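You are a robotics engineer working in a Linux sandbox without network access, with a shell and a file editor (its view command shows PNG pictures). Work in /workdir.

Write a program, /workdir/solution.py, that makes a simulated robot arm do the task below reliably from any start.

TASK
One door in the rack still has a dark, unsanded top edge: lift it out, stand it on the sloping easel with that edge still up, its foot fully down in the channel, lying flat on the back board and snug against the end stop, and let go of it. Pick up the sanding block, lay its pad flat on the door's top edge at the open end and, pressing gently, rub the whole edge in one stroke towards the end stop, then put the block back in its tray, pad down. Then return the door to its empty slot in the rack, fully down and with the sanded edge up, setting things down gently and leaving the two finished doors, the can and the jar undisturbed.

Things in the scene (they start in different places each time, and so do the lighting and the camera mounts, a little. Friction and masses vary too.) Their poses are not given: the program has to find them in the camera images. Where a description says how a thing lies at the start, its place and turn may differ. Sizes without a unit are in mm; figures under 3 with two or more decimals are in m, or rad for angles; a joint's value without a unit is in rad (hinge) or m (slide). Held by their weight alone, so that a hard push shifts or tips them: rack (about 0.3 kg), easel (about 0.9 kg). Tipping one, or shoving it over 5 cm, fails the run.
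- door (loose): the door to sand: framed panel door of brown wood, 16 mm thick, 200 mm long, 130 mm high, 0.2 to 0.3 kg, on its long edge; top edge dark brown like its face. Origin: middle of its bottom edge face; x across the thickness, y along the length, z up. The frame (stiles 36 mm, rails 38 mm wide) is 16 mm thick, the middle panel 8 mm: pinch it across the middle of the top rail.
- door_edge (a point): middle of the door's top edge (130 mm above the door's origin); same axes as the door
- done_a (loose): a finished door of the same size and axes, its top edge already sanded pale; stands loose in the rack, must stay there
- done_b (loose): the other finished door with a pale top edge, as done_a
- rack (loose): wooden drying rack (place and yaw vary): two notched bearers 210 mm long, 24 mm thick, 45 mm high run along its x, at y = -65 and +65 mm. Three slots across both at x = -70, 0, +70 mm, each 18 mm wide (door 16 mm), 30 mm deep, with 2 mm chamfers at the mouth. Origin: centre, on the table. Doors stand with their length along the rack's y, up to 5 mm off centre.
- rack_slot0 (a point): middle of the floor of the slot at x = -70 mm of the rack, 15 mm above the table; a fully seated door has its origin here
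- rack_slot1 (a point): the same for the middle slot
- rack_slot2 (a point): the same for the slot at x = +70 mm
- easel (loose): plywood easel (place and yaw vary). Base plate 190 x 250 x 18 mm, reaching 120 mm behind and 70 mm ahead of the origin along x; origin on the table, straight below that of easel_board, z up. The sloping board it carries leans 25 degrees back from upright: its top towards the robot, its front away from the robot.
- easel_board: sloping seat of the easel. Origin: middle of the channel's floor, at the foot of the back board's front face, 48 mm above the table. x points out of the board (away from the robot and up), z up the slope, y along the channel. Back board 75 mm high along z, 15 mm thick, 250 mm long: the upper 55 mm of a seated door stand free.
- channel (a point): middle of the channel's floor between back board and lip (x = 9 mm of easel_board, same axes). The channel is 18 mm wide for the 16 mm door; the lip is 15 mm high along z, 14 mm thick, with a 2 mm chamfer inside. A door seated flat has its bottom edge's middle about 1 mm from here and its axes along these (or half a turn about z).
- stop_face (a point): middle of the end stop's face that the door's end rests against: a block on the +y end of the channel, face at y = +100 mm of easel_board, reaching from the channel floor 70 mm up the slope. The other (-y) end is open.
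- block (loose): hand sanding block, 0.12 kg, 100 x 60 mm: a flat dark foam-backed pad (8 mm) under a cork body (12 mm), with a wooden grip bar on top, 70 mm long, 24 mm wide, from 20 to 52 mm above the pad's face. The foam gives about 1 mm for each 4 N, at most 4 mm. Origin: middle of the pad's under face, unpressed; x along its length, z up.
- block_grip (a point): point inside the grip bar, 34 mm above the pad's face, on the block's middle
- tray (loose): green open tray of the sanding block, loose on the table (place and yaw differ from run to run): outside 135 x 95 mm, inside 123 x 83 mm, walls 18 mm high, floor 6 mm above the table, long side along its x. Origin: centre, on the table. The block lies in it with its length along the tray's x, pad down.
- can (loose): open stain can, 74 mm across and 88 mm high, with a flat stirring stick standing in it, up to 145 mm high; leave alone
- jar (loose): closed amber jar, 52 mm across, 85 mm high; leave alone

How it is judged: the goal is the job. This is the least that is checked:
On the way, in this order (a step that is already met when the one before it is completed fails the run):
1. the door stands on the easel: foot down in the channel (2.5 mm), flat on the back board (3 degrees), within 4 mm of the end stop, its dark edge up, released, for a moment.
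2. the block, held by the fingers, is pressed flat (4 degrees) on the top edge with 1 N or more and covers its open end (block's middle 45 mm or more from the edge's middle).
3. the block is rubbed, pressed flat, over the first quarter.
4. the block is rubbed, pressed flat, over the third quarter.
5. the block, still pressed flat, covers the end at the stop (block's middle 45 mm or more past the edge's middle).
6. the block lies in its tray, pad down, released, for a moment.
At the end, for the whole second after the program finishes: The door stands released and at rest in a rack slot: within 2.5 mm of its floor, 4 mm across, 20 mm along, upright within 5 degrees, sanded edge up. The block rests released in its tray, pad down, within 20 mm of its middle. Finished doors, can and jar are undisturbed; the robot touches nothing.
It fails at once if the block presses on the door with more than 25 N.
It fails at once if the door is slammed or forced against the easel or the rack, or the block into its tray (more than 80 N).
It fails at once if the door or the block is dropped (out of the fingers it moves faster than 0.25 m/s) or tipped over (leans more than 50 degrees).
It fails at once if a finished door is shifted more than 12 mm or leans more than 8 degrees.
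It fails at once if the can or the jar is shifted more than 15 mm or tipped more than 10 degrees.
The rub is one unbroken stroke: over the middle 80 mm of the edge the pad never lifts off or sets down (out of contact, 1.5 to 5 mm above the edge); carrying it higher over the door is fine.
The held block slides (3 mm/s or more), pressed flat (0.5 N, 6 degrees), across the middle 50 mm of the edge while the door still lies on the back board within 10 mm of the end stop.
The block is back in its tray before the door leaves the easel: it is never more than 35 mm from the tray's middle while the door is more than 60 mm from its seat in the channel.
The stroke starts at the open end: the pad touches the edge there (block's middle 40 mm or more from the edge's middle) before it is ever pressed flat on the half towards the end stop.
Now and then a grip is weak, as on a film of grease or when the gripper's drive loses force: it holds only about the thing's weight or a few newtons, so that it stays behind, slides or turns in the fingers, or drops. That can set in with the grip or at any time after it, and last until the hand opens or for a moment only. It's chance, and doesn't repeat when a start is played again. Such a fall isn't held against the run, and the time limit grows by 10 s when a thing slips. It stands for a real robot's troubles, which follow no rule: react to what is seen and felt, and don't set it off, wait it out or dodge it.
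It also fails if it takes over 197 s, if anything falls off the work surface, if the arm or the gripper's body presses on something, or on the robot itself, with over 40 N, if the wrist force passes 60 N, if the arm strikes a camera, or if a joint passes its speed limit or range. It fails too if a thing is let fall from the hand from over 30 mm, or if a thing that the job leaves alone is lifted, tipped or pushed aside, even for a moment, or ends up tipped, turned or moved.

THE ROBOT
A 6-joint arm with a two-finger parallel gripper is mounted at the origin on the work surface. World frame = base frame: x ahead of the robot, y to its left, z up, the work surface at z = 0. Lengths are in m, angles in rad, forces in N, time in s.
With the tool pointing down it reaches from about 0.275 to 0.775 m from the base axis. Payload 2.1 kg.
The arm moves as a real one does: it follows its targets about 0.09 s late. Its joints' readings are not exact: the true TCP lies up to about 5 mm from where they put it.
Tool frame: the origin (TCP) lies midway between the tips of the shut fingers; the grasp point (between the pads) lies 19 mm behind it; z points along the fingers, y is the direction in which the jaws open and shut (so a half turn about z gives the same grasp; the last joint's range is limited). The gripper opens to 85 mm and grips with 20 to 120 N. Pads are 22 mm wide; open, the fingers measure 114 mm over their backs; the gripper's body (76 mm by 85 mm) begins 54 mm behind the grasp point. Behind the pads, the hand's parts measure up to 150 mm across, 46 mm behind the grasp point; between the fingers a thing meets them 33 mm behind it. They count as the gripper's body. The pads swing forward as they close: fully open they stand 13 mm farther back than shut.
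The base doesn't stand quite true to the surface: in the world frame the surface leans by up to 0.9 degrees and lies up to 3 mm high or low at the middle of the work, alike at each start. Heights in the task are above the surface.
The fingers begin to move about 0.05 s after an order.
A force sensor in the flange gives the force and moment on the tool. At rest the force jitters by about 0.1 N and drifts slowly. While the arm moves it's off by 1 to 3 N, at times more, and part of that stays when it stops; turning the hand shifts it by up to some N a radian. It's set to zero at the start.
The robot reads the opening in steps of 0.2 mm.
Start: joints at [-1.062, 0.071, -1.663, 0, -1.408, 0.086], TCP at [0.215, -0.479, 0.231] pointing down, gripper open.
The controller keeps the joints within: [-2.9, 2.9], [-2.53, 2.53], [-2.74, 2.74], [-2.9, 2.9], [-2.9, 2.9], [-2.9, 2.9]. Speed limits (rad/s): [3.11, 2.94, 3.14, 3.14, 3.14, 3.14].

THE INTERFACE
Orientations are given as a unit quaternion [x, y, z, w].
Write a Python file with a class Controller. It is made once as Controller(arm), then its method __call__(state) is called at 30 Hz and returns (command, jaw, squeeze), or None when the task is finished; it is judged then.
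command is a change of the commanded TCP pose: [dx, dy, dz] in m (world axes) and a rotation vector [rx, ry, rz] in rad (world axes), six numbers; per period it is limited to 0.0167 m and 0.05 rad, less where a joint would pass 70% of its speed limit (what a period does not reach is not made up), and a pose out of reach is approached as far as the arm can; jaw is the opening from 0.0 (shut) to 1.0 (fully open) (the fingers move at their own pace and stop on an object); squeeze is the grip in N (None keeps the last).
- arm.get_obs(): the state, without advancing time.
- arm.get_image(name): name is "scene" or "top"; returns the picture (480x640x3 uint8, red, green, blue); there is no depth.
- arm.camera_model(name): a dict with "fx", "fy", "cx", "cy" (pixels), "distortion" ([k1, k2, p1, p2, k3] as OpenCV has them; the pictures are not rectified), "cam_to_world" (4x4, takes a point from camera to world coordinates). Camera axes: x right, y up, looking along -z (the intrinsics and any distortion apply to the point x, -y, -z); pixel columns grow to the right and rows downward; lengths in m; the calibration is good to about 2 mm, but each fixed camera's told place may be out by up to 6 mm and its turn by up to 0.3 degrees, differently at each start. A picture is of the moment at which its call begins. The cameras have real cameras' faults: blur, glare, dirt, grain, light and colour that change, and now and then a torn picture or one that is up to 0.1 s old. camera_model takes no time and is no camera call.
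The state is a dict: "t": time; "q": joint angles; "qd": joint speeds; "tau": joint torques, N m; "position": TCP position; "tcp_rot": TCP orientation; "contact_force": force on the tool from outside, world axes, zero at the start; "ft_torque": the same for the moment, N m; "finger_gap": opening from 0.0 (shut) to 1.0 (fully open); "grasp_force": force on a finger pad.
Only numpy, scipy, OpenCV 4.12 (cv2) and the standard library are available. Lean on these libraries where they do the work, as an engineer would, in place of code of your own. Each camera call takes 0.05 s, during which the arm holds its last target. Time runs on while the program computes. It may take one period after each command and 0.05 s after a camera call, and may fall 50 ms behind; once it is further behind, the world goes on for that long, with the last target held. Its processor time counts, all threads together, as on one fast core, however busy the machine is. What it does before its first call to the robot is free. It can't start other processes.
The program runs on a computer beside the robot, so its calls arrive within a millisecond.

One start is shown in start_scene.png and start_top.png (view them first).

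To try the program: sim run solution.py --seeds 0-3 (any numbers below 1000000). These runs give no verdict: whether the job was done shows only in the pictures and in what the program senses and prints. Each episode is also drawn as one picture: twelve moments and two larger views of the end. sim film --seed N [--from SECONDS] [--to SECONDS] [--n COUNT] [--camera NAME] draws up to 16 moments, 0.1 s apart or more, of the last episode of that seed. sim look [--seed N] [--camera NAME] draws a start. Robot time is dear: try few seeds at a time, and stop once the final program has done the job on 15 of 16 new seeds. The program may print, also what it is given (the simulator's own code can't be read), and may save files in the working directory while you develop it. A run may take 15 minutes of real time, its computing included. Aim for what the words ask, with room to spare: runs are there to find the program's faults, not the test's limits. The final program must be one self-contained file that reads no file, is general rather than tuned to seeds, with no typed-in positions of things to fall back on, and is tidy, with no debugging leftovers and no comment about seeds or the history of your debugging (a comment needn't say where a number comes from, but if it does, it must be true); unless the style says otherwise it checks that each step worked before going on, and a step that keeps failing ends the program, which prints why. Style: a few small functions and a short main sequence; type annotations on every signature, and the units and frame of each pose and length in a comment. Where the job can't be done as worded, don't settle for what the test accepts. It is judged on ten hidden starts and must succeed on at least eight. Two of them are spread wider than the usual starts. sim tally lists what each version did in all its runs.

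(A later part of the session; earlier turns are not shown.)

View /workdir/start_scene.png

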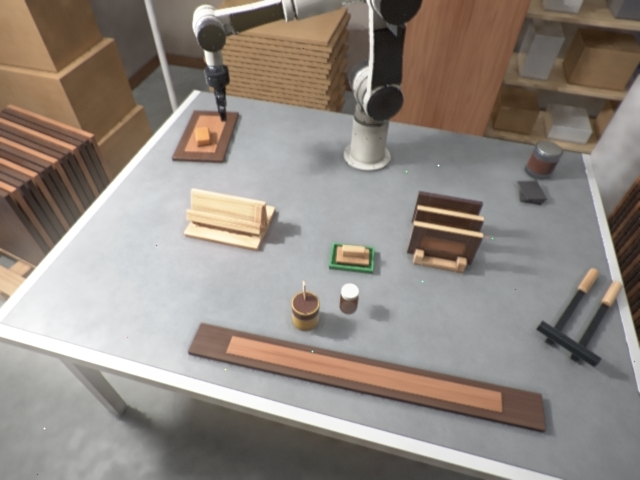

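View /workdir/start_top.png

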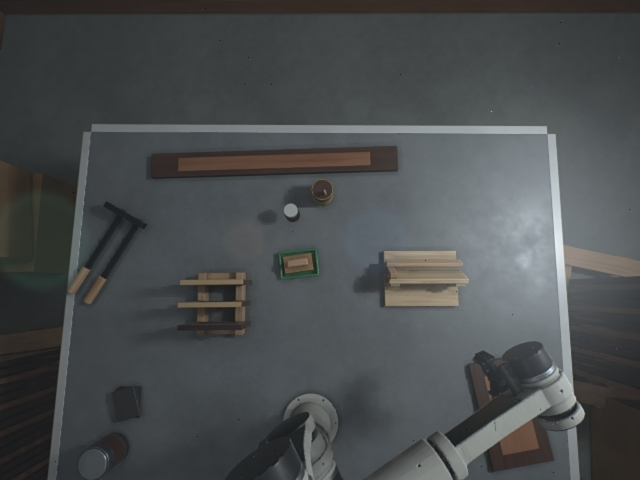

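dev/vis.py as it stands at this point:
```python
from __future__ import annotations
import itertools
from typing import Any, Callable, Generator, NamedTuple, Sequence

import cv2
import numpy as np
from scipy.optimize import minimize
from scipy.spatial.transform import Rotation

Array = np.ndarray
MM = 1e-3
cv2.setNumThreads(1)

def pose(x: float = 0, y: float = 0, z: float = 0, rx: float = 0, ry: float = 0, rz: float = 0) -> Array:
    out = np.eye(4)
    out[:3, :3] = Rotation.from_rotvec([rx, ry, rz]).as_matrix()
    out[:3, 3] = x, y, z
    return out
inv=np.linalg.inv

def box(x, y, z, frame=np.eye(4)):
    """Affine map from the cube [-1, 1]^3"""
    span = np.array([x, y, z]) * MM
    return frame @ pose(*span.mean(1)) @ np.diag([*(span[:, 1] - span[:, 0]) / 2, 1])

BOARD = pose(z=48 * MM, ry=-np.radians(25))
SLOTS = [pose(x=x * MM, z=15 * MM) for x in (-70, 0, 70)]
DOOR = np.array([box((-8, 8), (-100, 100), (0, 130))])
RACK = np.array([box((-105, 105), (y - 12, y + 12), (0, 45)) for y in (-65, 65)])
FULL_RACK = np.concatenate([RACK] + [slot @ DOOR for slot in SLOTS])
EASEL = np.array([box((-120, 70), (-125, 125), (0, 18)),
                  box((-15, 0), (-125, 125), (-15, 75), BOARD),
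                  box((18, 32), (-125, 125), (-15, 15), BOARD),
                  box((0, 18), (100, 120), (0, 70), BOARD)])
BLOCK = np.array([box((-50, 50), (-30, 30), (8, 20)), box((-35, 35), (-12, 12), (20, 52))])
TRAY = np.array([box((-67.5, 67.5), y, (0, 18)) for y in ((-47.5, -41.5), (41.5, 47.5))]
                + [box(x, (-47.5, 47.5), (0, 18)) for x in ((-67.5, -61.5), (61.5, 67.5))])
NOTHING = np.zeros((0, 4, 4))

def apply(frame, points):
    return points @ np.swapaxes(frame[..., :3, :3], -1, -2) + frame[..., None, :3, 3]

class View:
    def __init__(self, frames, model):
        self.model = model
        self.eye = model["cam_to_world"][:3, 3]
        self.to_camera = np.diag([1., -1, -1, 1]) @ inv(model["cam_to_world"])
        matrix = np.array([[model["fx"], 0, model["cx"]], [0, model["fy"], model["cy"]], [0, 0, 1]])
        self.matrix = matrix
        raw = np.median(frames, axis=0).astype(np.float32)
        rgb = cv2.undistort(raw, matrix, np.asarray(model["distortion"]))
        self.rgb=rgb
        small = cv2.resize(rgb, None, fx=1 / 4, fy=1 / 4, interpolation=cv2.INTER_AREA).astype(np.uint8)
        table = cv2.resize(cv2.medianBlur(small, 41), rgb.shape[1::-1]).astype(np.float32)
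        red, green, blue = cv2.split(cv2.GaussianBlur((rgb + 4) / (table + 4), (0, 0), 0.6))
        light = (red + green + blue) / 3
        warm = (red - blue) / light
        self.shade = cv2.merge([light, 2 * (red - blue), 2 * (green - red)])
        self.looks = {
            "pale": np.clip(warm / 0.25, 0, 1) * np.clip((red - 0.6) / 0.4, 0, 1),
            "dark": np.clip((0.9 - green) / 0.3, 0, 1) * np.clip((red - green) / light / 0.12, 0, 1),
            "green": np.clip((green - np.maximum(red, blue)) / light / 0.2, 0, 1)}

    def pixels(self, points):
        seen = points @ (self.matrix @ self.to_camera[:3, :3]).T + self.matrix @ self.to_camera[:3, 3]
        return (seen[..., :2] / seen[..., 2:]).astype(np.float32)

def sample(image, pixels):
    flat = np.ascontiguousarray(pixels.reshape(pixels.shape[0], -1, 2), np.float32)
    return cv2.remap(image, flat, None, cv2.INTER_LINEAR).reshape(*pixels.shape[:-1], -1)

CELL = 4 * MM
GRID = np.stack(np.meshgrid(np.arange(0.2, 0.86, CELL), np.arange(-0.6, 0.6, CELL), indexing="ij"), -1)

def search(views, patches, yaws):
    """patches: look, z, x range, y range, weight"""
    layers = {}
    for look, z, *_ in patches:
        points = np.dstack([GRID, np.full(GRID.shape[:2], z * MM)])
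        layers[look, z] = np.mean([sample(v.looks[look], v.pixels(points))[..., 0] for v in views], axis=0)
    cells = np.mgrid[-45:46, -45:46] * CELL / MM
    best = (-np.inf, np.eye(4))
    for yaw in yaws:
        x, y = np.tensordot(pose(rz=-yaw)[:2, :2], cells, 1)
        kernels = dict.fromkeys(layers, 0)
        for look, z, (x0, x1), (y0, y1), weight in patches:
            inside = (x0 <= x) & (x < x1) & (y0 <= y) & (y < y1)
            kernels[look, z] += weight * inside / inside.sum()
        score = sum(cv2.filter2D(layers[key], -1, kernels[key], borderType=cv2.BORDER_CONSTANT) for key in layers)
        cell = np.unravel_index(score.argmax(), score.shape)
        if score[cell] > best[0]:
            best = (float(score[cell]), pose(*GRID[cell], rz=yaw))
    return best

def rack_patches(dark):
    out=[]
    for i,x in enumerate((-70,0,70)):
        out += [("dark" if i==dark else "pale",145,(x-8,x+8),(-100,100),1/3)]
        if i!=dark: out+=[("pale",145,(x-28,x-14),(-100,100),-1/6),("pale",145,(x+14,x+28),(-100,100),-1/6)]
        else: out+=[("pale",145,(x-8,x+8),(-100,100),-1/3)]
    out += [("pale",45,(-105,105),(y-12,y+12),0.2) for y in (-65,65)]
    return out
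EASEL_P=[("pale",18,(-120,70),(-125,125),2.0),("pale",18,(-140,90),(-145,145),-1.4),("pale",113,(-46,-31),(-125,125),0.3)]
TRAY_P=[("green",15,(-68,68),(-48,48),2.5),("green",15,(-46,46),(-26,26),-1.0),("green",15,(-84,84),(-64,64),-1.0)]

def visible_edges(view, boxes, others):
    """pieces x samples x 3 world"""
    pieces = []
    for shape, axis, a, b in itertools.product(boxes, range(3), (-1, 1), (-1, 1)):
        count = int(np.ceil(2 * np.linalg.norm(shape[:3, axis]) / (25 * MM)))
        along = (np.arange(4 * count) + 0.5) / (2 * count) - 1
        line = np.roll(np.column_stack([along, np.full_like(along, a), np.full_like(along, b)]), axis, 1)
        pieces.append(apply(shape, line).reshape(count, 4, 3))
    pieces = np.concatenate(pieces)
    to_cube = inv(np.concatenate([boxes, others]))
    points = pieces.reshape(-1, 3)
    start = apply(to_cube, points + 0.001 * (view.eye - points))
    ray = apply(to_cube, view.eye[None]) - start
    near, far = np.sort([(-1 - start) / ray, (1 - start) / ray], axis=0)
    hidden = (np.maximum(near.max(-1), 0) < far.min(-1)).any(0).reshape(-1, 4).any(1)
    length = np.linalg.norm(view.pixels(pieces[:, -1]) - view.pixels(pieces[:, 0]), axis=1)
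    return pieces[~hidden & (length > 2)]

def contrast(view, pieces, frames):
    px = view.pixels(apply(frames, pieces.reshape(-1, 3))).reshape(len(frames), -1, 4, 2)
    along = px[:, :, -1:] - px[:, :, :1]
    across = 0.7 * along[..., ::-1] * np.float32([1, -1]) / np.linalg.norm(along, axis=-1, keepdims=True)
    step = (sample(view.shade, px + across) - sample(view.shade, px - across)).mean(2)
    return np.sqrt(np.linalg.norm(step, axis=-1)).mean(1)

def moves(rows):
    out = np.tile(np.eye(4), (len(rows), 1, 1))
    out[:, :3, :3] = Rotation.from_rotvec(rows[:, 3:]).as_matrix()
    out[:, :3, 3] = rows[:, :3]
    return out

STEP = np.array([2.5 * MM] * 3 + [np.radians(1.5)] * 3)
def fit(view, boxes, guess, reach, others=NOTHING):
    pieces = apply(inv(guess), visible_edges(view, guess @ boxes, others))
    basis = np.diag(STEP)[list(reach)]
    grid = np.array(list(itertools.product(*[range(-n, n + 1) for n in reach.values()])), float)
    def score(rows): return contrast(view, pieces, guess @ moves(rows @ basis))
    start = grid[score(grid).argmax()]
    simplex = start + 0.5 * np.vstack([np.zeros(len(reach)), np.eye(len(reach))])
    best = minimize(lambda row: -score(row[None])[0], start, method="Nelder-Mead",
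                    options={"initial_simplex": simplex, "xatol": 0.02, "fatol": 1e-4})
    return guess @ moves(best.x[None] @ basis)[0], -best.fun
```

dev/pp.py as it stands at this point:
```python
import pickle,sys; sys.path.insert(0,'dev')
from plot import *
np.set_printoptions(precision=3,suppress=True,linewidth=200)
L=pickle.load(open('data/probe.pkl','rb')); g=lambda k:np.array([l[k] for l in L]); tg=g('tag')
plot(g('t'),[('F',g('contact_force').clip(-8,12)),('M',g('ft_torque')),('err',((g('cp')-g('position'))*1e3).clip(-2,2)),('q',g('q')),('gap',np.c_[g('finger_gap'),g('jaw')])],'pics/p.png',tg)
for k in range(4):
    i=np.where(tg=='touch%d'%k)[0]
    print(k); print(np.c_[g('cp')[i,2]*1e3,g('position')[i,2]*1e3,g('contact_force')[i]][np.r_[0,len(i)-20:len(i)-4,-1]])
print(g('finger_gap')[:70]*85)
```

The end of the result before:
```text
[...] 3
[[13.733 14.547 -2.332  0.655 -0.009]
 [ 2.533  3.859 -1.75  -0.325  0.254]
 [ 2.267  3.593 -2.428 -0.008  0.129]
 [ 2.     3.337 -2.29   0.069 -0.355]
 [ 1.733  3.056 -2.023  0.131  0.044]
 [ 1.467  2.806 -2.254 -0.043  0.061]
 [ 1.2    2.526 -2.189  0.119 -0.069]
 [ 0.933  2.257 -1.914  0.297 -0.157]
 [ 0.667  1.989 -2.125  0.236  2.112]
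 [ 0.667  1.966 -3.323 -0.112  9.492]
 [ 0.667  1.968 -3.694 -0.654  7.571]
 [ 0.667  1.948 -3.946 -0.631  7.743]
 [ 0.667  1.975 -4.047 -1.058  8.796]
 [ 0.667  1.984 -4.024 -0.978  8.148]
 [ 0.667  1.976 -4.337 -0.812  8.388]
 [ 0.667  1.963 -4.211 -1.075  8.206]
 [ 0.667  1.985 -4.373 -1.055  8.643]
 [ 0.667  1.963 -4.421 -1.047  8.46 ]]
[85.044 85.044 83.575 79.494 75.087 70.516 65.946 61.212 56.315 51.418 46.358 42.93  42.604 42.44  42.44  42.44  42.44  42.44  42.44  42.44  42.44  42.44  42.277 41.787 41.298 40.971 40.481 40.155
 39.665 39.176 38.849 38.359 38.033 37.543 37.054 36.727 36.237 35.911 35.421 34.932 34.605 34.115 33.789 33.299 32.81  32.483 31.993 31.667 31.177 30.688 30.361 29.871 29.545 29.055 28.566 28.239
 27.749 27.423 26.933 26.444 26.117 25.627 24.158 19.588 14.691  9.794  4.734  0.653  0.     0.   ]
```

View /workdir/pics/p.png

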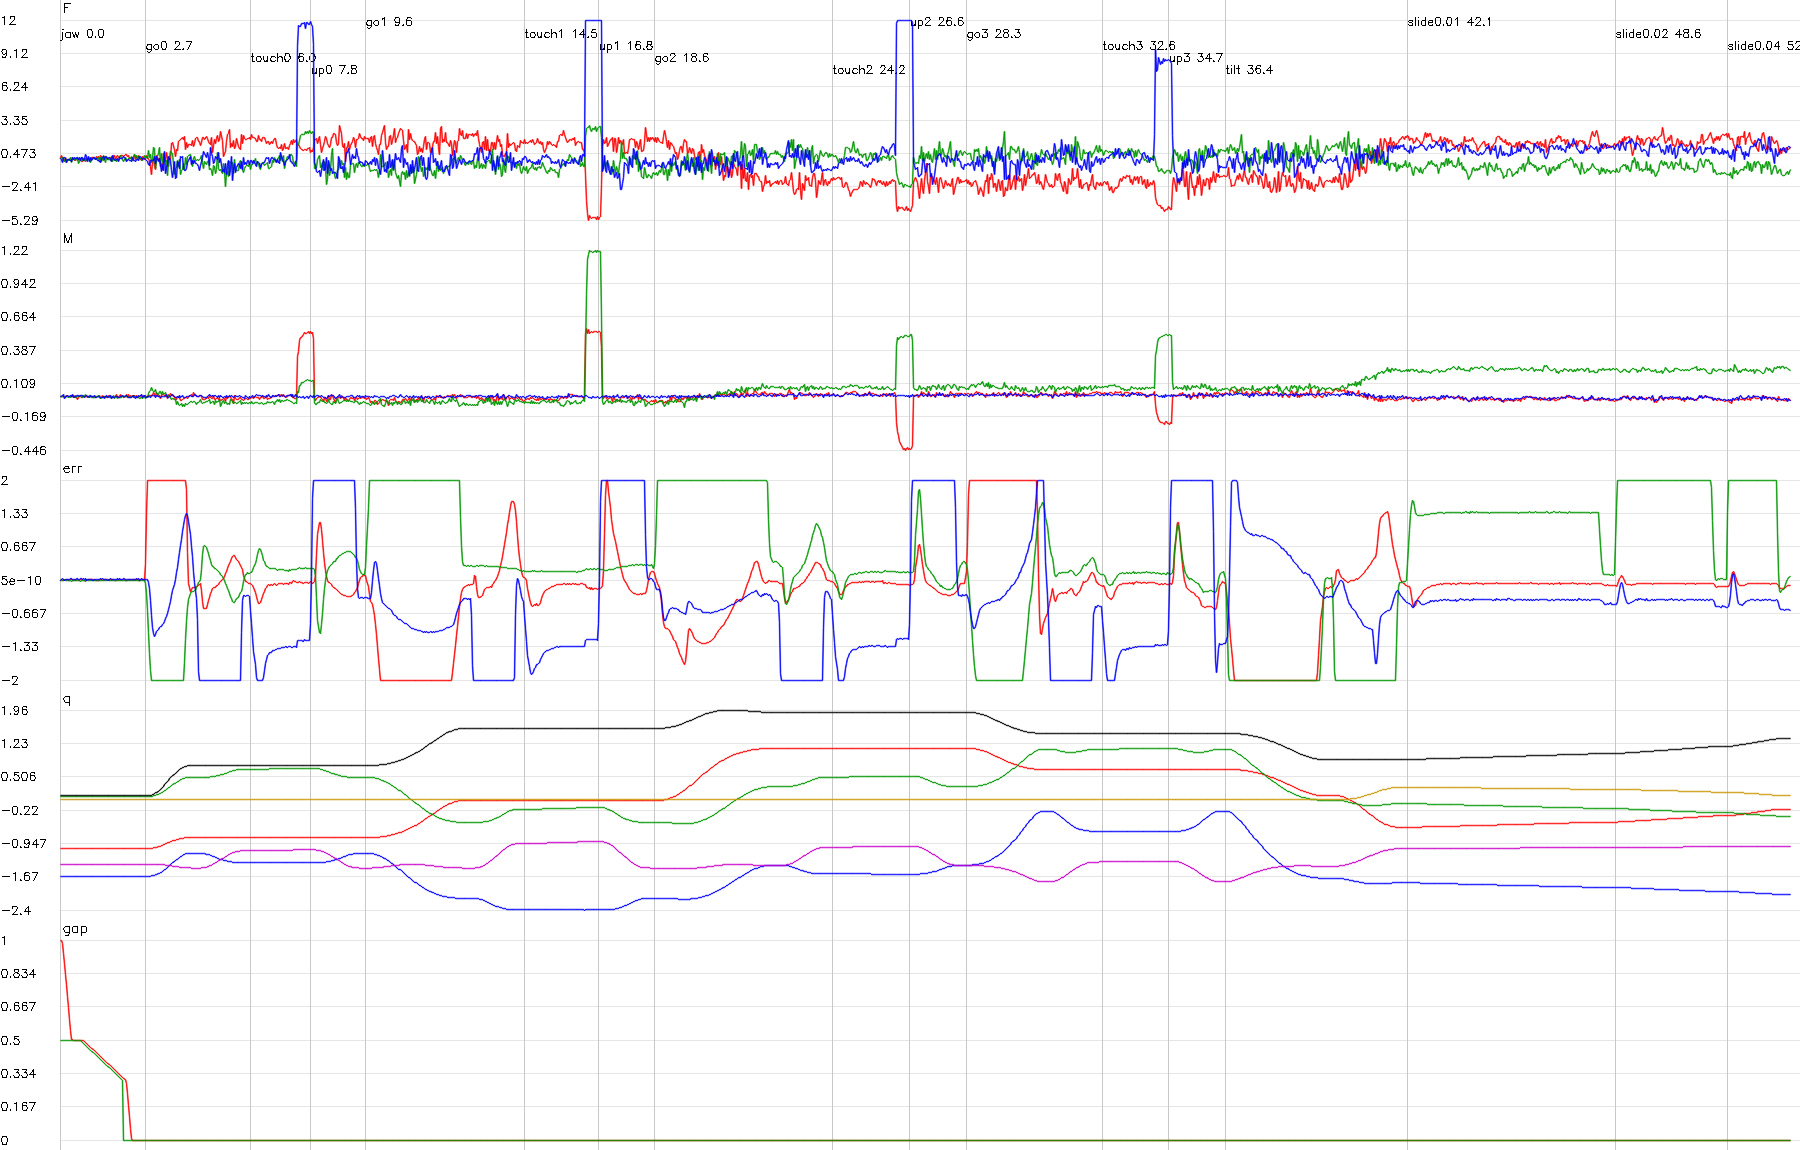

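```bash
cd /workdir; cat > solution.py <<'E'
"""Sand the top edge of the unfinished door: rack -> easel, one stroke with the block, easel -> rack.

Things are found by fitting box models to the edges in the two pictures; the last millimetres are felt.
Units are m, rad, N and s unless a comment says mm. A pose is a 4x4 matrix, in the world frame unless a
comment names another. A box is the 4x4 map from the cube [-1, 1]^3 onto it.
"""
from __future__ import annotations

import itertools
from dataclasses import dataclass
from typing import Any, Callable, Generator

import cv2
import numpy as np
from numpy.linalg import inv, norm
from scipy.optimize import minimize
from scipy.spatial.transform import Rotation

Array = np.ndarray
Span = tuple[float, float]
Patch = tuple[str, float, Span, Span, float]  # colour, height, x span, y span (mm, thing's frame), weight
Steps = Generator[None, None, Any]  # a motion: yields once per control period

MM = 1e-3
DEG = np.pi / 180
PERIOD = 1 / 30
X, Y, Z = np.eye(3)


class StepFailed(Exception):
    """A check found that a step has not worked."""


# ---------------------------------------------------------------- geometry

def poses(rows: Array) -> Array:
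    """Poses from rows of [x, y, z (m), rotation vector (rad)]."""
    out = np.tile(np.eye(4), (len(rows), 1, 1))
    out[:, :3, :3] = Rotation.from_rotvec(rows[:, 3:]).as_matrix()
    out[:, :3, 3] = rows[:, :3]
    return out


def pose(x: float = 0, y: float = 0, z: float = 0, rx: float = 0, ry: float = 0, rz: float = 0) -> Array:
    """Pose from a shift (m) and a rotation vector (rad)."""
    return poses(np.array([[x, y, z, rx, ry, rz]], float))[0]


def offset(start: Array, end: Array) -> Array:
    """[shift (m), rotation vector (rad)] from one pose to another, in the first one's axes."""
    change = inv(start) @ end
    return np.r_[change[:3, 3], Rotation.from_matrix(change[:3, :3]).as_rotvec()]


def apply(frame: Array, points: Array) -> Array:
    """Take points (n x 3, m) out of a frame, or out of each of a stack of frames."""
    return points @ np.swapaxes(frame[..., :3, :3], -1, -2) + frame[..., None, :3, 3]


def box(x: Span, y: Span, z: Span) -> Array:
    """Box from its spans (mm) along a frame's axes."""
    spans = np.array([x, y, z]) * MM
    return pose(*spans.mean(1)) @ np.diag([*np.ptp(spans, axis=1) / 2, 1])


BOARD = pose(z=48 * MM, ry=-25 * DEG)  # back board, easel frame
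SEAT = BOARD @ pose(x=8 * MM)  # door flat on the board and against the stop, easel frame
SLOTS = [pose(x=x * MM, z=15 * MM) for x in (-70, 0, 70)]  # seated doors, rack frame
TRAY_FLOOR = pose(z=6 * MM)  # block in the tray's middle, tray frame
HALF_TURN = pose(rz=np.pi)
DOWN = pose(rx=np.pi)

# Box models, each in its thing's own frame (HAND: tool frame).
DOOR = np.array([box((-8, 8), (-100, 100), (0, 130))])
RACK = np.array([box((-105, 105), (y - 12, y + 12), (0, 45)) for y in (-65, 65)])
FULL_RACK = np.concatenate([slot @ DOOR for slot in SLOTS] + [RACK])
EASEL = np.array([box((-120, 70), (-125, 125), (0, 18)),
                  BOARD @ box((-15, 0), (-125, 125), (-15, 75)),
                  BOARD @ box((18, 32), (-125, 125), (-15, 15)),
                  BOARD @ box((0, 18), (100, 120), (0, 70))])
BLOCK = np.array([box((-50, 50), (-30, 30), (8, 20)), box((-35, 35), (-12, 12), (20, 52))])
TRAY = np.array([box((-67.5, 67.5), (-47.5, 47.5), (0, 18))])
HAND = np.array([box((-13, 13), (-28, 28), (-50, 0)), box((-40, 40), (-60, 60), (-300, -50))])
NOTHING = np.zeros((0, 4, 4))


# ---------------------------------------------------------------- vision

CELL = 5 * MM
REACH = np.stack(np.meshgrid(np.arange(0.15, 0.9, CELL), np.arange(-0.65, 0.65, CELL), indexing="ij"), -1)  # world x, y
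FIT_STEP = np.array([2.5 * MM] * 3 + [1.5 * DEG] * 3)  # grid of the edge fit: shift, rotation vector
ON_TABLE = (6, 6, 0, 0, 0, 3)  # grid steps each way for a thing that stands on the table

EASEL_LOOK: list[Patch] = [("pale", 18, (-120, 70), (-125, 125), 2.0), ("pale", 18, (-140, 90), (-145, 145), -1.4),
                           ("pale", 113, (-46, -31), (-125, 125), 0.3)]
TRAY_LOOK: list[Patch] = [("green", 15, (-68, 68), (-48, 48), 2.5), ("green", 15, (-46, 46), (-26, 26), -1.0),
                          ("green", 15, (-84, 84), (-64, 64), -1.0)]
RACK_LOOK: list[Patch] = ([("wood", 145, (x - 8, x + 8), (-100, 100), 0.4) for x in (-70, 0, 70)]
                          + [("pale", 145, (x - 8, x + 8), (-100, 100), 0.2) for x in (-70, 0, 70)]
                          + [("pale", 145, (x - 15, x + 15), (-100, 100), -0.2) for x in (-105, -35, 35, 105)]
                          + [("pale", 45, (-105, 105), (y - 12, y + 12), 0.3) for y in (-65, 65)])


class View:
    """One camera's picture: a median of three, undistorted, with colours relative to the table's."""

    def __init__(self, arm: Any, name: str) -> None:
        model = arm.camera_model(name)
        matrix = np.array([[model["fx"], 0, model["cx"]], [0, model["fy"], model["cy"]], [0, 0, 1]])
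        self.eye = model["cam_to_world"][:3, 3]  # m, world
        self.projection = matrix @ np.diag([1, -1, -1]) @ inv(model["cam_to_world"])[:3]
        raw = np.median([arm.get_image(name) for _ in range(3)], axis=0).astype(np.uint8)
        rgb = cv2.undistort(raw, matrix, np.asarray(model["distortion"]))
        table = cv2.resize(cv2.medianBlur(cv2.resize(rgb, (160, 120), interpolation=cv2.INTER_AREA), 41), (640, 480))
        relative = (np.float32(rgb) + 4) / (np.float32(table) + 4)
        red, green, blue = cv2.split(cv2.GaussianBlur(relative, (0, 0), 0.6))
        light = (red + green + blue) / 3
        pale = np.clip((red - blue) / light / 0.25, 0, 1) * np.clip((red - 0.6) / 0.4, 0, 1)
        dark = np.clip((0.9 - green) / 0.3, 0, 1) * np.clip((red - green) / light / 0.12, 0, 1)
        self.maps = {"shade": cv2.merge([light, 2 * (red - blue), 2 * (green - red)]),
                     "pale": pale, "wood": np.maximum(pale, dark),
                     "green": np.clip((green - np.maximum(red, blue)) / light / 0.3, 0, 1)}

    def pixels(self, points: Array) -> Array:
        """Pixel column and row of world points (m)."""
        seen = points @ self.projection[:, :3].T + self.projection[:, 3]
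        return np.float32(seen[..., :2] / seen[..., 2:])

    def sample(self, name: str, pixels: Array) -> Array:
        """A map's channels at the given pixels."""
        values = cv2.remap(self.maps[name], pixels.reshape(len(pixels), -1, 2), None, cv2.INTER_LINEAR)
        return values.reshape(*pixels.shape[:-1], -1)


def search(views: list[View], patches: list[Patch], yaws: Array) -> Array:
    """Rough pose of a thing on the table: where, within the arm's reach, its coloured patches match best."""
    layers = {}
    for colour, height in {patch[:2] for patch in patches}:
        points = np.dstack([REACH, np.full(REACH.shape[:2], height * MM)])
        layers[colour, height] = sum(view.sample(colour, view.pixels(points))[..., 0] for view in views)
    scores = []
    for yaw in yaws:
        x, y = np.tensordot(pose(rz=-yaw)[:2, :2], np.mgrid[-38:39, -38:39] * CELL / MM, 1)
        kernels = dict.fromkeys(layers, 0.0)
        for colour, height, (x0, x1), (y0, y1), weight in patches:
            inside = (x0 <= x) & (x < x1) & (y0 <= y) & (y < y1)
            kernels[colour, height] += weight * inside / inside.sum()
        scores.append(sum(cv2.filter2D(layers[key], -1, np.float32(kernels[key])) for key in layers))
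    turn, row, column = np.unravel_index(np.argmax(scores), np.shape(scores))
    return pose(*REACH[row, column], rz=yaws[turn])


def visible_edges(view: View, boxes: Array, others: Array) -> Array:
    """Short pieces of the boxes' edges that no box hides (pieces x 4 points x 3, m, world)."""
    lines = []
    for shape, axis, a, b in itertools.product(boxes, range(3), (-1, 1), (-1, 1)):
        count = 4 * int(np.ceil(2 * norm(shape[:3, axis]) / (25 * MM)))
        line = np.column_stack([(2 * np.arange(count) + 1) / count - 1, np.full(count, a), np.full(count, b)])
        lines.append(apply(shape, np.roll(line, axis, 1)))
    points = np.concatenate(lines)
    to_cube = inv(np.concatenate([boxes, others]))
    start = apply(to_cube, points + 0.001 * (view.eye - points))
    ray = apply(to_cube, view.eye[None]) - start
    near, far = np.sort([(-1 - start) / ray, (1 - start) / ray], axis=0)
    hidden = (np.maximum(near.max(-1), 0) < far.min(-1)).any(0).reshape(-1, 4).any(1)
    pieces = points.reshape(-1, 4, 3)
    return pieces[~hidden & (norm(view.pixels(pieces[:, -1]) - view.pixels(pieces[:, 0]), axis=1) > 2)]


def contrast(view: View, name: str, pieces: Array, frames: Array) -> Array:
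    """For each trial pose, how strongly a map changes across the edge pieces (m, thing's frame)."""
    pixels = view.pixels(apply(frames, pieces.reshape(-1, 3))).reshape(len(frames), -1, 4, 2)
    along = pixels[:, :, -1:] - pixels[:, :, :1]
    across = along[..., ::-1] * np.float32([0.7, -0.7]) / norm(along, axis=-1, keepdims=True)
    change = (view.sample(name, pixels + across) - view.sample(name, pixels - across)).mean(2)
    return np.sqrt(norm(change, axis=-1)).mean(1)


def fit(view: View, boxes: Array, guess: Array, reach: tuple[int, ...], others: Array = NOTHING,
        name: str = "shade") -> tuple[Array, float]:
    """Pose near the guess at which a model's edges lie best on the picture's, and their contrast there.

    reach: grid steps (FIT_STEP) each way on the guess's axes, 0 for fixed; others: world boxes that hide.
    """
    pieces = apply(inv(guess), visible_edges(view, guess @ boxes, others))
    basis = np.diag(FIT_STEP)[np.nonzero(reach)]

    def cost(steps: Array) -> Array:
        return -contrast(view, name, pieces, guess @ poses(np.atleast_2d(steps) @ basis))

    grid = np.array(list(itertools.product(*(range(-n, n + 1) for n in reach if n))), float)
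    start = grid[cost(grid).argmin()]
    simplex = start + 0.5 * np.eye(len(start) + 1, len(start))
    best = minimize(cost, start, method="Nelder-Mead", options={"initial_simplex": simplex, "xatol": 0.02})
    return guess @ pose(*best.x @ basis), -best.fun


def locate(views: list[View], what: str, boxes: Array, guess: Array, reach: tuple[int, ...] = ON_TABLE,
           others: Array = NOTHING, name: str = "shade") -> Array:
    """Pose of a thing: the fits in the top and the scene view, checked against each other and blended."""
    (top, top_contrast), (scene, scene_contrast) = (fit(view, boxes, guess, reach, others, name) for view in views)
    apart = offset(top, scene)
    print(what, np.round(top[:3, 3] * 1e3, 1), np.round(apart * [1e3, 1e3, 1e3, 57, 57, 57], 1), round(top_contrast, 2), round(scene_contrast, 2))  # DEV
    if min(top_contrast, scene_contrast) < 0.22 or norm(apart[:3]) > 30 * MM or norm(apart[3:]) > 8 * DEG:
        raise StepFailed(f"the cameras do not show the {what} clearly")
    return top @ pose(*0.35 * apart)


@dataclass
class World:
    """Poses of the things (m, world frame); slot is the dark door's seat in the rack."""
    rack: Array
    slot: Array
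    easel: Array
    tray: Array
    block: Array


def survey(arm: Any) -> World:
    """Find the rack, its dark door, the easel, the tray and the block."""
    views = [View(arm, "top"), View(arm, "scene")]
    facing = np.arange(-60, 61, 6) * DEG
    rough = search(views, RACK_LOOK, facing)
    shifted = [rough @ pose(x=x * MM) for x in (-70, 0, 70)]  # the pattern of doors repeats every 70 mm
    rough = max(shifted, key=lambda guess: sum(fit(view, FULL_RACK, guess, ON_TABLE)[1] for view in views))
    rack = locate(views, "rack", FULL_RACK, rough)
    edge = np.linspace([0, -80 * MM, 130 * MM], [0, 80 * MM, 130 * MM], 20)  # door frame
    paleness = np.zeros(3)
    for view in views:
        seen = fit(view, FULL_RACK, rack, ON_TABLE)[0]
        paleness += view.sample("pale", view.pixels(apply(seen @ SLOTS, edge))).mean((1, 2)) / 2
    print("pale", paleness)  # DEV
    if np.diff(np.sort(paleness))[0] < 0.25:
        raise StepFailed("no door's top edge is clearly the dark one")
    dark = int(paleness.argmin())
    door = locate(views, "door", DOOR, rack @ SLOTS[dark], (4, 6, 0, 0, 0, 0), rack @ np.delete(FULL_RACK, dark, 0))
    slot = rack @ SLOTS[dark] @ pose(y=offset(rack, door)[1])
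    easel = locate(views, "easel", EASEL, search(views, EASEL_LOOK, facing))
    tray = locate(views, "tray", TRAY, search(views, TRAY_LOOK, np.arange(-90, 90, 6) * DEG), name="green")
    block = locate(views, "block", BLOCK, tray @ TRAY_FLOOR, (8, 8, 0, 0, 0, 5))
    return World(rack, slot, easel, tray, block)
E
cp solution.py dev/part1.py
cat > dev/tv2.py <<'E'
import pickle,glob,time,sys
sys.path.insert(0,'.')
from solution import *
cv2.setNumThreads(1)
np.set_printoptions(precision=2,suppress=True,linewidth=200)
fs=sorted(glob.glob('data/cap*'),key=lambda f:int(f.split('_')[2][:-4]))
class A:
    def __init__(s,d): s.d=d; s.i=0
    def camera_model(s,n): return s.d[n+'_cam']
    def get_image(s,n): s.i+=1; return s.d[n][s.i%3]
for k,f in enumerate(fs):
    print('==',k); t=time.process_time()
    try: w=survey(A(pickle.load(open(f,'rb')))); print('blk in tray',offset(w.tray,w.block)*[1e3,1e3,1e3,57,57,57],'door',offset(w.rack,w.slot)[:2]*1e3,time.process_time()-t)
    except StepFailed as e: print('FAIL',e)
E
OMP_NUM_THREADS=1 python3 dev/tv2.py
```

```text
== 0
rack [492.9 269.9   0. ] [-14.1  -2.3   0.    0.    0.   -0.5] 0.46 0.5
pale [0.12 1.   1.  ]
door [407.  284.4  15. ] [ 3.9  5.2  0.   0.   0.  -0. ] 0.35 0.45
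easel [ 640.9 -306.     0. ] [-15.   -3.    0.    0.    0.    0.3] 0.51 0.35
tray [538.6 -54.7   0. ] [-4.9 -4.7  0.   0.   0.  -1.1] 0.54 0.48
block [542.4 -58.8   6. ] [-10.3  -5.3   0.    0.    0.   -1.5] 0.53 0.48
blk in tray [ 3.86 -1.18  6.    0.    0.    3.79] door [-70.    -0.82] 7.3855307859999995
== 1
rack [500.8 209.6   0. ] [10.3 -9.5  0.   0.   0.   0. ] 0.53 0.46
pale [0.96 0.04 0.98]
door [501.1 210.2  15. ] [ 9.  -9.8  0.   0.   0.   0. ] 0.37 0.39
easel [ 630.6 -241.6    0. ] [12.5 -4.9  0.   0.   0.  -0.3] 0.57 0.36
tray [567.9  -0.2   0. ] [ 7.8 -5.6  0.   0.   0.   1. ] 0.69 0.45
block [566.1   4.8   6. ] [14.9 -7.3  0.   0.   0.   2.8] 0.75 0.51
blk in tray [0.6  4.5  6.   0.   0.   2.46] door [0.   0.48] 3.2900326159999995
== 2
rack [531.4 342.6   0. ] [-3.6  1.1  0.   0.   0.  -0.2] 0.6 0.53
pale [1.   0.25 1.  ]
door [531.1 341.6  15. ] [-4.   1.4  0.   0.   0.  -0. ] 0.42 0.44
easel [ 661.1 -231.8    0. ] [-3.5  8.2  0.   0.   0.   0. ] 0.58 0.44
tray [511.1  39.    0. ] [4.4 8.  0.  0.  0.  1.8] 0.61 0.47
block [521.3  29.1   6. ] [-6.   3.8  0.   0.   0.   0.2] 0.74 0.53
blk in tray [10.36  0.22  6.    0.    0.    1.67] door [ 0.   -0.95] 5.017180659999999
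== 3
rack [445.9 340.2   0. ] [ 1.  -4.1  0.   0.   0.   0. ] 0.55 0.51
pale [1.   1.   0.04]
door [514.6 333.2  15. ] [ 0.3 -3.2  0.   0.   0.   0. ] 0.4 0.47
easel [ 523.6 -394.     0. ] [ 3.  -4.2  0.   0.   0.   0.5] 0.55 0.4
tray [546.5 -64.8   0. ] [ 5.2 -7.5  0.   0.   0.   1.9] 0.66 0.47
block [545.1 -60.    6. ] [ 4.7  2.4  0.   0.   0.  -0.6] 0.64 0.49
blk in tray [-4.99  4.34  6.    0.    0.   -2.44] door [70.   -0.77] 4.058888522
== 4
rack [527.7 202.5   0. ] [-2.1  0.8  0.   0.   0.   0.3] 0.57 0.51
pale [0.07 1.   1.  ]
door [457.4 213.6  15. ] [0.8 0.9 0.  0.  0.  0. ] 0.43 0.46
easel [ 518.  -311.2    0. ] [ 1.8 -1.   0.   0.   0.   0.5] 0.51 0.35
tray [589.9 -70.1   0. ] [-0.2 -2.3  0.   0.   0.   1.4] 0.67 0.49
block [586.  -72.7   6. ] [ 0.7  0.8  0.   0.   0.  -0.3] 0.66 0.5
blk in tray [-2.65 -2.51  6.    0.    0.   -1.31] door [-70.    -0.98] 2.994272718999998
== 5
rack [427.1 325.    0. ] [ 5.6  1.8  0.   0.   0.  -0. ] 0.59 0.5
pale [1.   1.   0.08]
door [497.1 327.3  15. ] [3.7 2.7 0.  0.  0.  0. ] 0.47 0.41
easel [ 661.1 -201.1    0. ] [2.4 4.6 0.  0.  0.  0.3] 0.52 0.44
tray [541.7  54.3   0. ] [4.7 5.8 0.  0.  0.  1. ] 0.62 0.51
block [542.9  57.3   6. ] [4.2 4.9 0.  0.  0.  0.2] 0.69 0.53
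blk in tray [-0.15  2.97  6.    0.    0.    0.05] door [70.    0.53] 3.1315270480000024
== 6
rack [608.7 223.3   0. ] [ 7.2  2.6  0.   0.   0.  -0.5] 0.54 0.48
pale [1.  1.  0.1]
door [678.3 222.8  15. ] [ 6.3  2.1  0.   0.   0.  -0. ] 0.46 0.41
easel [ 516.2 -349.5    0. ] [7.7 2.5 0.  0.  0.  0.1] 0.5 0.37
tray [ 642.  -111.3    0. ] [ 2.4  5.   0.   0.   0.  -0.2] 0.66 0.45
block [ 648.4 -117.9    6. ] [ 2.   7.9  0.   0.   0.  -0.1] 0.66 0.49
blk in tray [8.48 4.09 6.   0.   0.   0.83] door [70.    2.36] 3.1577632820000012
== 7
rack [435.4 242.9   0. ] [-0.8  7.7  0.   0.   0.  -1.3] 0.54 0.51
pale [0.1 1.  1. ]
door [366.9 254.6  15. ] [0.3 6.5 0.  0.  0.  0. ] 0.35 0.46
easel [ 567.7 -184.4    0. ] [-3.6  5.5  0.   0.   0.  -0.5] 0.53 0.44
tray [461.4  51.1   0. ] [-3.6 -1.7  0.   0.   0.   1.3] 0.65 0.44
block [458.   44.5   6. ] [-6.6  2.   0.   0.   0.   0.9] 0.67 0.5
blk in tray [ 4.34 -3.8   6.    0.    0.   -0.13] door [-70.     3.09] 2.9819552219999963
== 8
rack [416.2 276.4   0. ] [12.3 -2.3  0.   0.   0.  -0.2] 0.61 0.5
pale [0.08 1.   1.  ]
door [348.2 268.6  15. ] [13.7 -1.3  0.   0.   0.  -0. ] 0.45 0.48
easel [ 534.6 -291.9    0. ] [ 8.8  4.   0.   0.   0.  -0.1] 0.52 0.39
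tray [594.1 -36.9   0. ] [12.8  1.1  0.   0.   0.   2. ] 0.58 0.49
block [587.3 -50.9   6. ] [ 8.9  9.   0.   0.   0.  -0.8] 0.73 0.49
blk in tray [  0.28 -12.74   6.     0.     0.    -0.88] door [-70.     0.04] 3.029860581000001
== 9
rack [570.4 320.8   0. ] [-7.6  2.3  0.   0.   0.  -0.9] 0.53 0.45
pale [1.   1.   0.19]
door [641.  326.1  15. ] [-9.5  2.7  0.   0.   0.   0. ] 0.38 0.4
easel [ 530.5 -221.7    0. ] [-3.9  4.5  0.   0.   0.   0.6] 0.47 0.44
tray [547.3  82.9   0. ] [ 3.6 -9.5  0.   0.   0.  -2.2] 0.64 0.5
block [553.3  68.6   6. ] [-3.4 -4.1  0.   0.   0.  -0.4] 0.62 0.55
blk in tray [12.32  6.88  6.    0.    0.    1.67] door [70.   -1.75] 3.3748162699999966
== 10
rack [574.4 325.4   0. ] [3.8 6.4 0.  0.  0.  0.3] 0.55 0.52
pale [1.   0.09 1.  ]
door [573.9 326.3  15. ] [4.6 6.5 0.  0.  0.  0. ] 0.39 0.38
easel [ 556.6 -383.     0. ] [ 4.1  7.3  0.   0.   0.  -0.1] 0.5 0.39
tray [545.6   5.5   0. ] [ 2.8 12.7  0.   0.   0.   0.6] 0.64 0.48
block [550.8  -2.    6. ] [-1.2 10.4  0.   0.   0.  -0.1] 0.65 0.53
blk in tray [ 7.84 -1.84  6.    0.    0.   -1.71] door [0.   0.91] 2.961070859000003
== 11
rack [481.5 367.3   0. ] [ 5.9 -1.9  0.   0.   0.  -1. ] 0.48 0.52
pale [1.   0.12 1.  ]
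door [481.9 369.2  15. ] [ 5.6 -1.3  0.   0.   0.   0. ] 0.35 0.43
easel [ 532.5 -386.3    0. ] [ 4.7 -2.2  0.   0.   0.   0.3] 0.39 0.42
tray [680.1 -19.6   0. ] [-3.  -9.1  0.   0.   0.   1.4] 0.57 0.49
block [676.9 -26.3   6. ] [-0.8 -7.6  0.   0.   0.   0.5] 0.61 0.55
blk in tray [-6.49  0.96  6.    0.    0.    1.77] door [0.   2.19] 3.0239474600000023
== 12
rack [415.8 332.2   0. ] [11.7 -2.1  0.   0.   0.  -0.1] 0.57 0.47
pale [0.01 1.   1.  ]
door [346.1 337.8  15. ] [15.9 -2.   0.   0.   0.  -0. ] 0.41 0.38
easel [ 516.9 -348.2    0. ] [ 8.3 -1.1  0.   0.   0.  -0.5] 0.47 0.32
tray [596.8  45.2   0. ] [ 3.8 -6.7  0.   0.   0.   2.7] 0.65 0.42
block [595.   51.2   6. ] [  4.3 -10.1   0.    0.    0.   -1. ] 0.66 0.48
blk in tray [3.91 3.94 6.   0.   0.   1.45] door [-70.    -3.22] 3.110354272000002
== 13
rack [434.6 413.3   0. ] [ 0.6 -0.9  0.   0.   0.  -1. ] 0.56 0.5
pale [0.19 1.   1.  ]
door [365.3 424.4  15. ] [ 4.6 -3.9  0.   0.   0.   0. ] 0.39 0.45
easel [ 552.7 -210.6    0. ] [-3.5 -0.1  0.   0.   0.   0.3] 0.53 0.44
tray [434.6  16.3   0. ] [  1.2 -11.6   0.    0.    0.    0.5] 0.61 0.43
block [430.8  14.8   6. ] [ 0.7  0.3  0.   0.   0.  -0.1] 0.55 0.44
blk in tray [ 0.47  0.13  6.    0.    0.   -3.2 ] door [-70.     3.18] 3.4457814229999997
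== 14
rack [452.  183.9   0. ] [ 5.2 -2.   0.   0.   0.  -1.1] 0.51 0.5
pale [0.98 0.14 1.  ]
door [451.1 185.5  15. ] [ 5.6 -1.8  0.   0.   0.   0. ] 0.34 0.43
easel [ 491.4 -367.2    0. ] [6.8 2.8 0.  0.  0.  0.1] 0.49 0.41
tray [603.9 -55.5   0. ] [ 2.  -4.1  0.   0.   0.   1.9] 0.67 0.51
block [605.1 -59.3   6. ] [ 4.  -4.2  0.   0.   0.  -0.5] 0.67 0.54
blk in tray [-2.17 -3.06  6.    0.    0.   -4.13] door [0.   1.79] 3.278693822000001
== 15
rack [452.  187.7   0. ] [5.7 0.9 0.  0.  0.  0.5] 0.58 0.49
pale [0.02 1.   1.  ]
door [382.9 197.   15. ] [8.4 1.5 0.  0.  0.  0. ] 0.42 0.43
easel [ 523.5 -255.8    0. ] [ 3.7  3.1  0.   0.   0.  -0.3] 0.48 0.38
tray [641.4   1.4   0. ] [ 0.9 -1.4  0.   0.   0.  -0.6] 0.67 0.45
block [646.6   1.3   6. ] [ 0.1 -4.9  0.   0.   0.  -1.6] 0.61 0.5
blk in tray [ 0.52 -6.43  6.    0.    0.    1.7 ] door [-70.    -2.29] 3.433455748
```

```bash
cd /workdir; cat > dev/tv3.py <<'E'
import pickle,glob,time,sys,io,contextlib
sys.path.insert(0,'.')
from solution import *
cv2.setNumThreads(1)
np.set_printoptions(precision=1,suppress=True,linewidth=200)
fs=sorted(glob.glob('data/cap*'),key=lambda f:int(f.split('_')[2][:-4]))
class A:
    def __init__(s,d): s.d=d; s.i=0
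    def camera_model(s,n): return s.d[n+'_cam']
    def get_image(s,n): s.i+=1; return s.d[n][s.i%3]
W=np.array([box((-67.5, 67.5), y, (0, 18)) for y in ((-47.5, -41.5), (41.5, 47.5))]+ [box(x, (-47.5, 47.5), (0, 18)) for x in ((-67.5, -61.5), (61.5, 67.5))])
v3=lambda T:np.array([T[0,3]*1e3,T[1,3]*1e3,np.degrees(np.arctan2(T[1,0],T[0,0]))])
out={};ims=[]
for k,f in enumerate(fs):
    a=A(pickle.load(open(f,'rb')))
    with contextlib.redirect_stdout(io.StringIO()): w=survey(a)
    r={}
    for n in('top','scene'):
        v=View(a,n); sh=v.maps['shade']; v.maps['l']=sh[...,0].copy(); v.maps['c']=sh[...,1:].copy()
        l=sh[...,0]; v.maps['gr']=np.clip(sh[...,2]/2,0,1); v.maps['gr2']=np.clip(sh[...,2]/2/np.maximum(l,.3),0,1)
        for nm,B,g,re in(('rack',FULL_RACK,w.rack,ON_TABLE),('easel',EASEL,w.easel,ON_TABLE),('block',BLOCK,w.block,(5,5,0,0,0,2))):
            for m in('shade','l','c'): r[nm,n,m]=v3(fit(v,B,g,re,name=m)[0])
            out.setdefault((nm,n,'c-l'),[]).append(r[nm,n,'c']-r[nm,n,'l'])
        for m in('green','gr','gr2','shade'):
          for mn,B in(('solid',TRAY),('walls',W)):
            r[m+mn,n]=v3(fit(v,B,w.tray,(4,4,0,0,0,2),w.block@BLOCK[1:] if mn=='solid' else w.block@BLOCK,name=m)[0])
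            out.setdefault(('tray-block',n,m,mn),[]).append(r[m+mn,n]-r['block',n,'shade'])
    for nm in('rack','easel','block'):
        for m in('shade','l','c'): out.setdefault((nm,'s-t',m),[]).append(r[nm,'scene',m]-r[nm,'top',m]-np.r_[(r['rack','scene','shade']-r['rack','top','shade']+r['easel','scene','shade']-r['easel','top','shade'])[:2]/2,0])
for k,v in out.items(): print(k,np.mean(v,0),np.std(v,0),np.abs(v).max(0))
for m in('green','gr','gr2','shade'):
    for mn in('solid','walls'):
        v=np.array(out['tray-block','top',m,mn])-out['tray-block','scene',m,mn]; print(m,mn,v.mean(0),v.std(0))
E
OMP_NUM_THREADS=1 python3 dev/tv3.py
```

```text
('rack', 'top', 'c-l') [ 0.6 -1.1  0.2] [0.6 1.1 0.3] [1.8 2.2 0.9]
('easel', 'top', 'c-l') [-0.   0.5 -0.1] [1.  0.4 0.2] [2.7 1.3 0.4]
('block', 'top', 'c-l') [-0.   0.4  0.2] [0.9 1.  0.5] [2.  2.  1.8]
('tray-block', 'top', 'green', 'solid') [-0.9  3.8 -0.5] [4.7 6.  2. ] [10.5 14.7  3.7]
('tray-block', 'top', 'green', 'walls') [-0.9  2.4 -0.6] [ 8.1 10.3  1.4] [14.5 17.2  3.4]
('tray-block', 'top', 'gr', 'solid') [-0.   1.  -0.6] [3.5 4.2 2. ] [7.8 9.9 3.3]
('tray-block', 'top', 'gr', 'walls') [ 0.2  1.2 -0.8] [7.8 8.4 1.8] [13.7 13.9  3.7]
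('tray-block', 'top', 'gr2', 'solid') [ 0.8  4.5 -0.6] [3.4 4.2 2. ] [ 8.3 15.1  5.3]
('tray-block', 'top', 'gr2', 'walls') [ 0.5  4.2 -0.6] [5.3 6.7 1.9] [ 8.8 15.3  5.2]
('tray-block', 'top', 'shade', 'solid') [ 5.   4.8 -1.2] [7.4 7.8 2.5] [18.  17.9  4.7]
('tray-block', 'top', 'shade', 'walls') [ 0.1  2.  -0.7] [8.5 9.7 2.1] [14.3 18.6  4.3]
('rack', 'scene', 'c-l') [ 0.2 -0.6 -0.1] [0.8 1.1 0.5] [2.  2.9 1.1]
('easel', 'scene', 'c-l') [-3.7 -0.4 -0.1] [1.5 2.4 0.5] [6.5 7.6 1.5]
('block', 'scene', 'c-l') [-0.3 -0.   0.8] [1.5 1.3 1.8] [3.6 3.  3.5]
('tray-block', 'scene', 'green', 'solid') [-2.9  0.9  0.1] [4.5 4.5 2.7] [11.2 10.   5.5]
('tray-block', 'scene', 'green', 'walls') [-5.9  0.1  0.1] [6.2 5.5 2.3] [14.2 11.3  6.1]
('tray-block', 'scene', 'gr', 'solid') [-6.5 -1.9 -0.2] [5.6 4.1 1.9] [14.7 10.9  4.3]
('tray-block', 'scene', 'gr', 'walls') [-9.8 -1.5  0.1] [2.9 5.2 1.9] [14.8 11.4  4. ]
('tray-block', 'scene', 'gr2', 'solid') [-4.4  0.3  0.2] [4.6 3.8 2.3] [12.2  7.6  4.7]
('tray-block', 'scene', 'gr2', 'walls') [-7.3 -0.8  0. ] [3.8 4.4 2.2] [12.4 10.6  5.1]
('tray-block', 'scene', 'shade', 'solid') [-2.2  2.7 -0.9] [6.5 7.9 2.5] [15.1 19.3  5.4]
('tray-block', 'scene', 'shade', 'walls') [-4.8 -0.5  0.4] [6.2 6.6 2.2] [15.7 12.1  3.9]
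('rack', 's-t', 'shade') [ 0.3 -0.7 -0.4] [1.2 1.2 0.5] [2.1 2.9 1.3]
('rack', 's-t', 'l') [ 0.4 -0.9 -0.3] [1.2 1.3 0.5] [2.5 3.9 1.3]
('rack', 's-t', 'c') [-0.  -0.5 -0.6] [1.4 1.9 0.6] [2.6 3.8 1.7]
('easel', 's-t', 'shade') [-0.3  0.7  0.1] [1.2 1.2 0.3] [2.1 2.9 0.6]
('easel', 's-t', 'l') [0.4 1.3 0.3] [1.4 2.7 0.4] [2.8 9.4 1.1]
('easel', 's-t', 'c') [-3.3  0.3  0.2] [2.1 1.8 0.5] [7.  5.2 1.2]
('block', 's-t', 'shade') [ 1.7  0.5 -0.4] [1.1 1.  1.2] [3.5 2.5 2.7]
('block', 's-t', 'l') [ 1.7  0.6 -0.7] [1.7 1.6 2. ] [4.5 4.1 3.9]
('block', 's-t', 'c') [ 1.4  0.1 -0.2] [1.4 1.6 1.2] [2.7 3.2 2.9]
green solid [ 2.   2.9 -0.6] [5.2 2.7 1.7]
green walls [ 5.   2.3 -0.7] [6.4 6.4 2. ]
gr solid [ 6.5  2.9 -0.4] [4.2 3.1 1.1]
gr walls [10.   2.7 -1. ] [5.7 4.7 1.8]
gr2 solid [ 5.2  4.3 -0.9] [4.8 2.9 1.9]
gr2 walls [ 7.8  5.  -0.6] [4.9 5.6 1.8]
shade solid [ 7.3  2.  -0.2] [6.8 6.  2.5]
shade walls [ 4.9  2.5 -1. ] [7.4 6.9 1.4]
```

```bash
cd /workdir; cat > dev/tv4.py <<'E'
exec(open('dev/tv3.py').read().split("out={}")[0])
out={};ims=[]
for k,f in enumerate(fs):
    a=A(pickle.load(open(f,'rb')))
    with contextlib.redirect_stdout(io.StringIO()): w=survey(a)
    for n in('top','scene'):
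        v=View(a,n); b=v3(fit(v,BLOCK,w.block,(5,5,0,0,0,2))[0])
        g=np.clip(v.maps['shade'][...,2]/2,0,1)
        for m,src in (('g',v.maps['green']),('gr',g)):
            v.maps['x']=cv2.morphologyEx(src,cv2.MORPH_CLOSE,cv2.getStructuringElement(cv2.MORPH_ELLIPSE,(35,35)))
            out.setdefault((m,n),[]).append(v3(fit(v,TRAY,w.tray,(4,4,0,0,0,2),name='x')[0])-b)
        if n=='top':
            u=v.pixels(w.tray[:3,3]).astype(int); c=np.s_[u[1]-28:u[1]+28,u[0]-28:u[0]+28]
            ims.append(cv2.resize(np.vstack([np.median(a.d[n],0)[c][...,::-1],np.dstack([v.maps['green'][c]*255]*3)]).astype(np.uint8),None,fx=4,fy=4,interpolation=cv2.INTER_CUBIC))
for k,v in out.items(): print(k,np.mean(v,0),np.std(v,0),np.abs(v).max(0))
for m in('g','gr'):
    v=np.array(out[m,'top'])-out[m,'scene']; print(m,v.mean(0),v.std(0))
cv2.imwrite('pics/p.png',np.vstack([np.hstack(ims[:8]),np.hstack(ims[8:])]))
E
OMP_NUM_THREADS=1 python3 dev/tv4.py
```

View /workdir/pics/p.png

```text
('g', 'top') [-1.3  2.4 -0.5] [3.9 4.6 2.2] [7.3 8.2 3.5]
('gr', 'top') [-0.5  0.5 -0.6] [3.2 3.8 2. ] [5.5 7.  3.1]
('g', 'scene') [-1.7  1.2  0.1] [5.2 4.4 2.2] [10.1  8.1  5. ]
('gr', 'scene') [-4.1 -1.3 -0.4] [4.6 3.9 2.3] [12.8  9.   5.5]
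g [ 0.4  1.2 -0.6] [4.  1.4 1.8]
gr [ 3.6  1.8 -0.2] [2.3 1.2 1.6]
```

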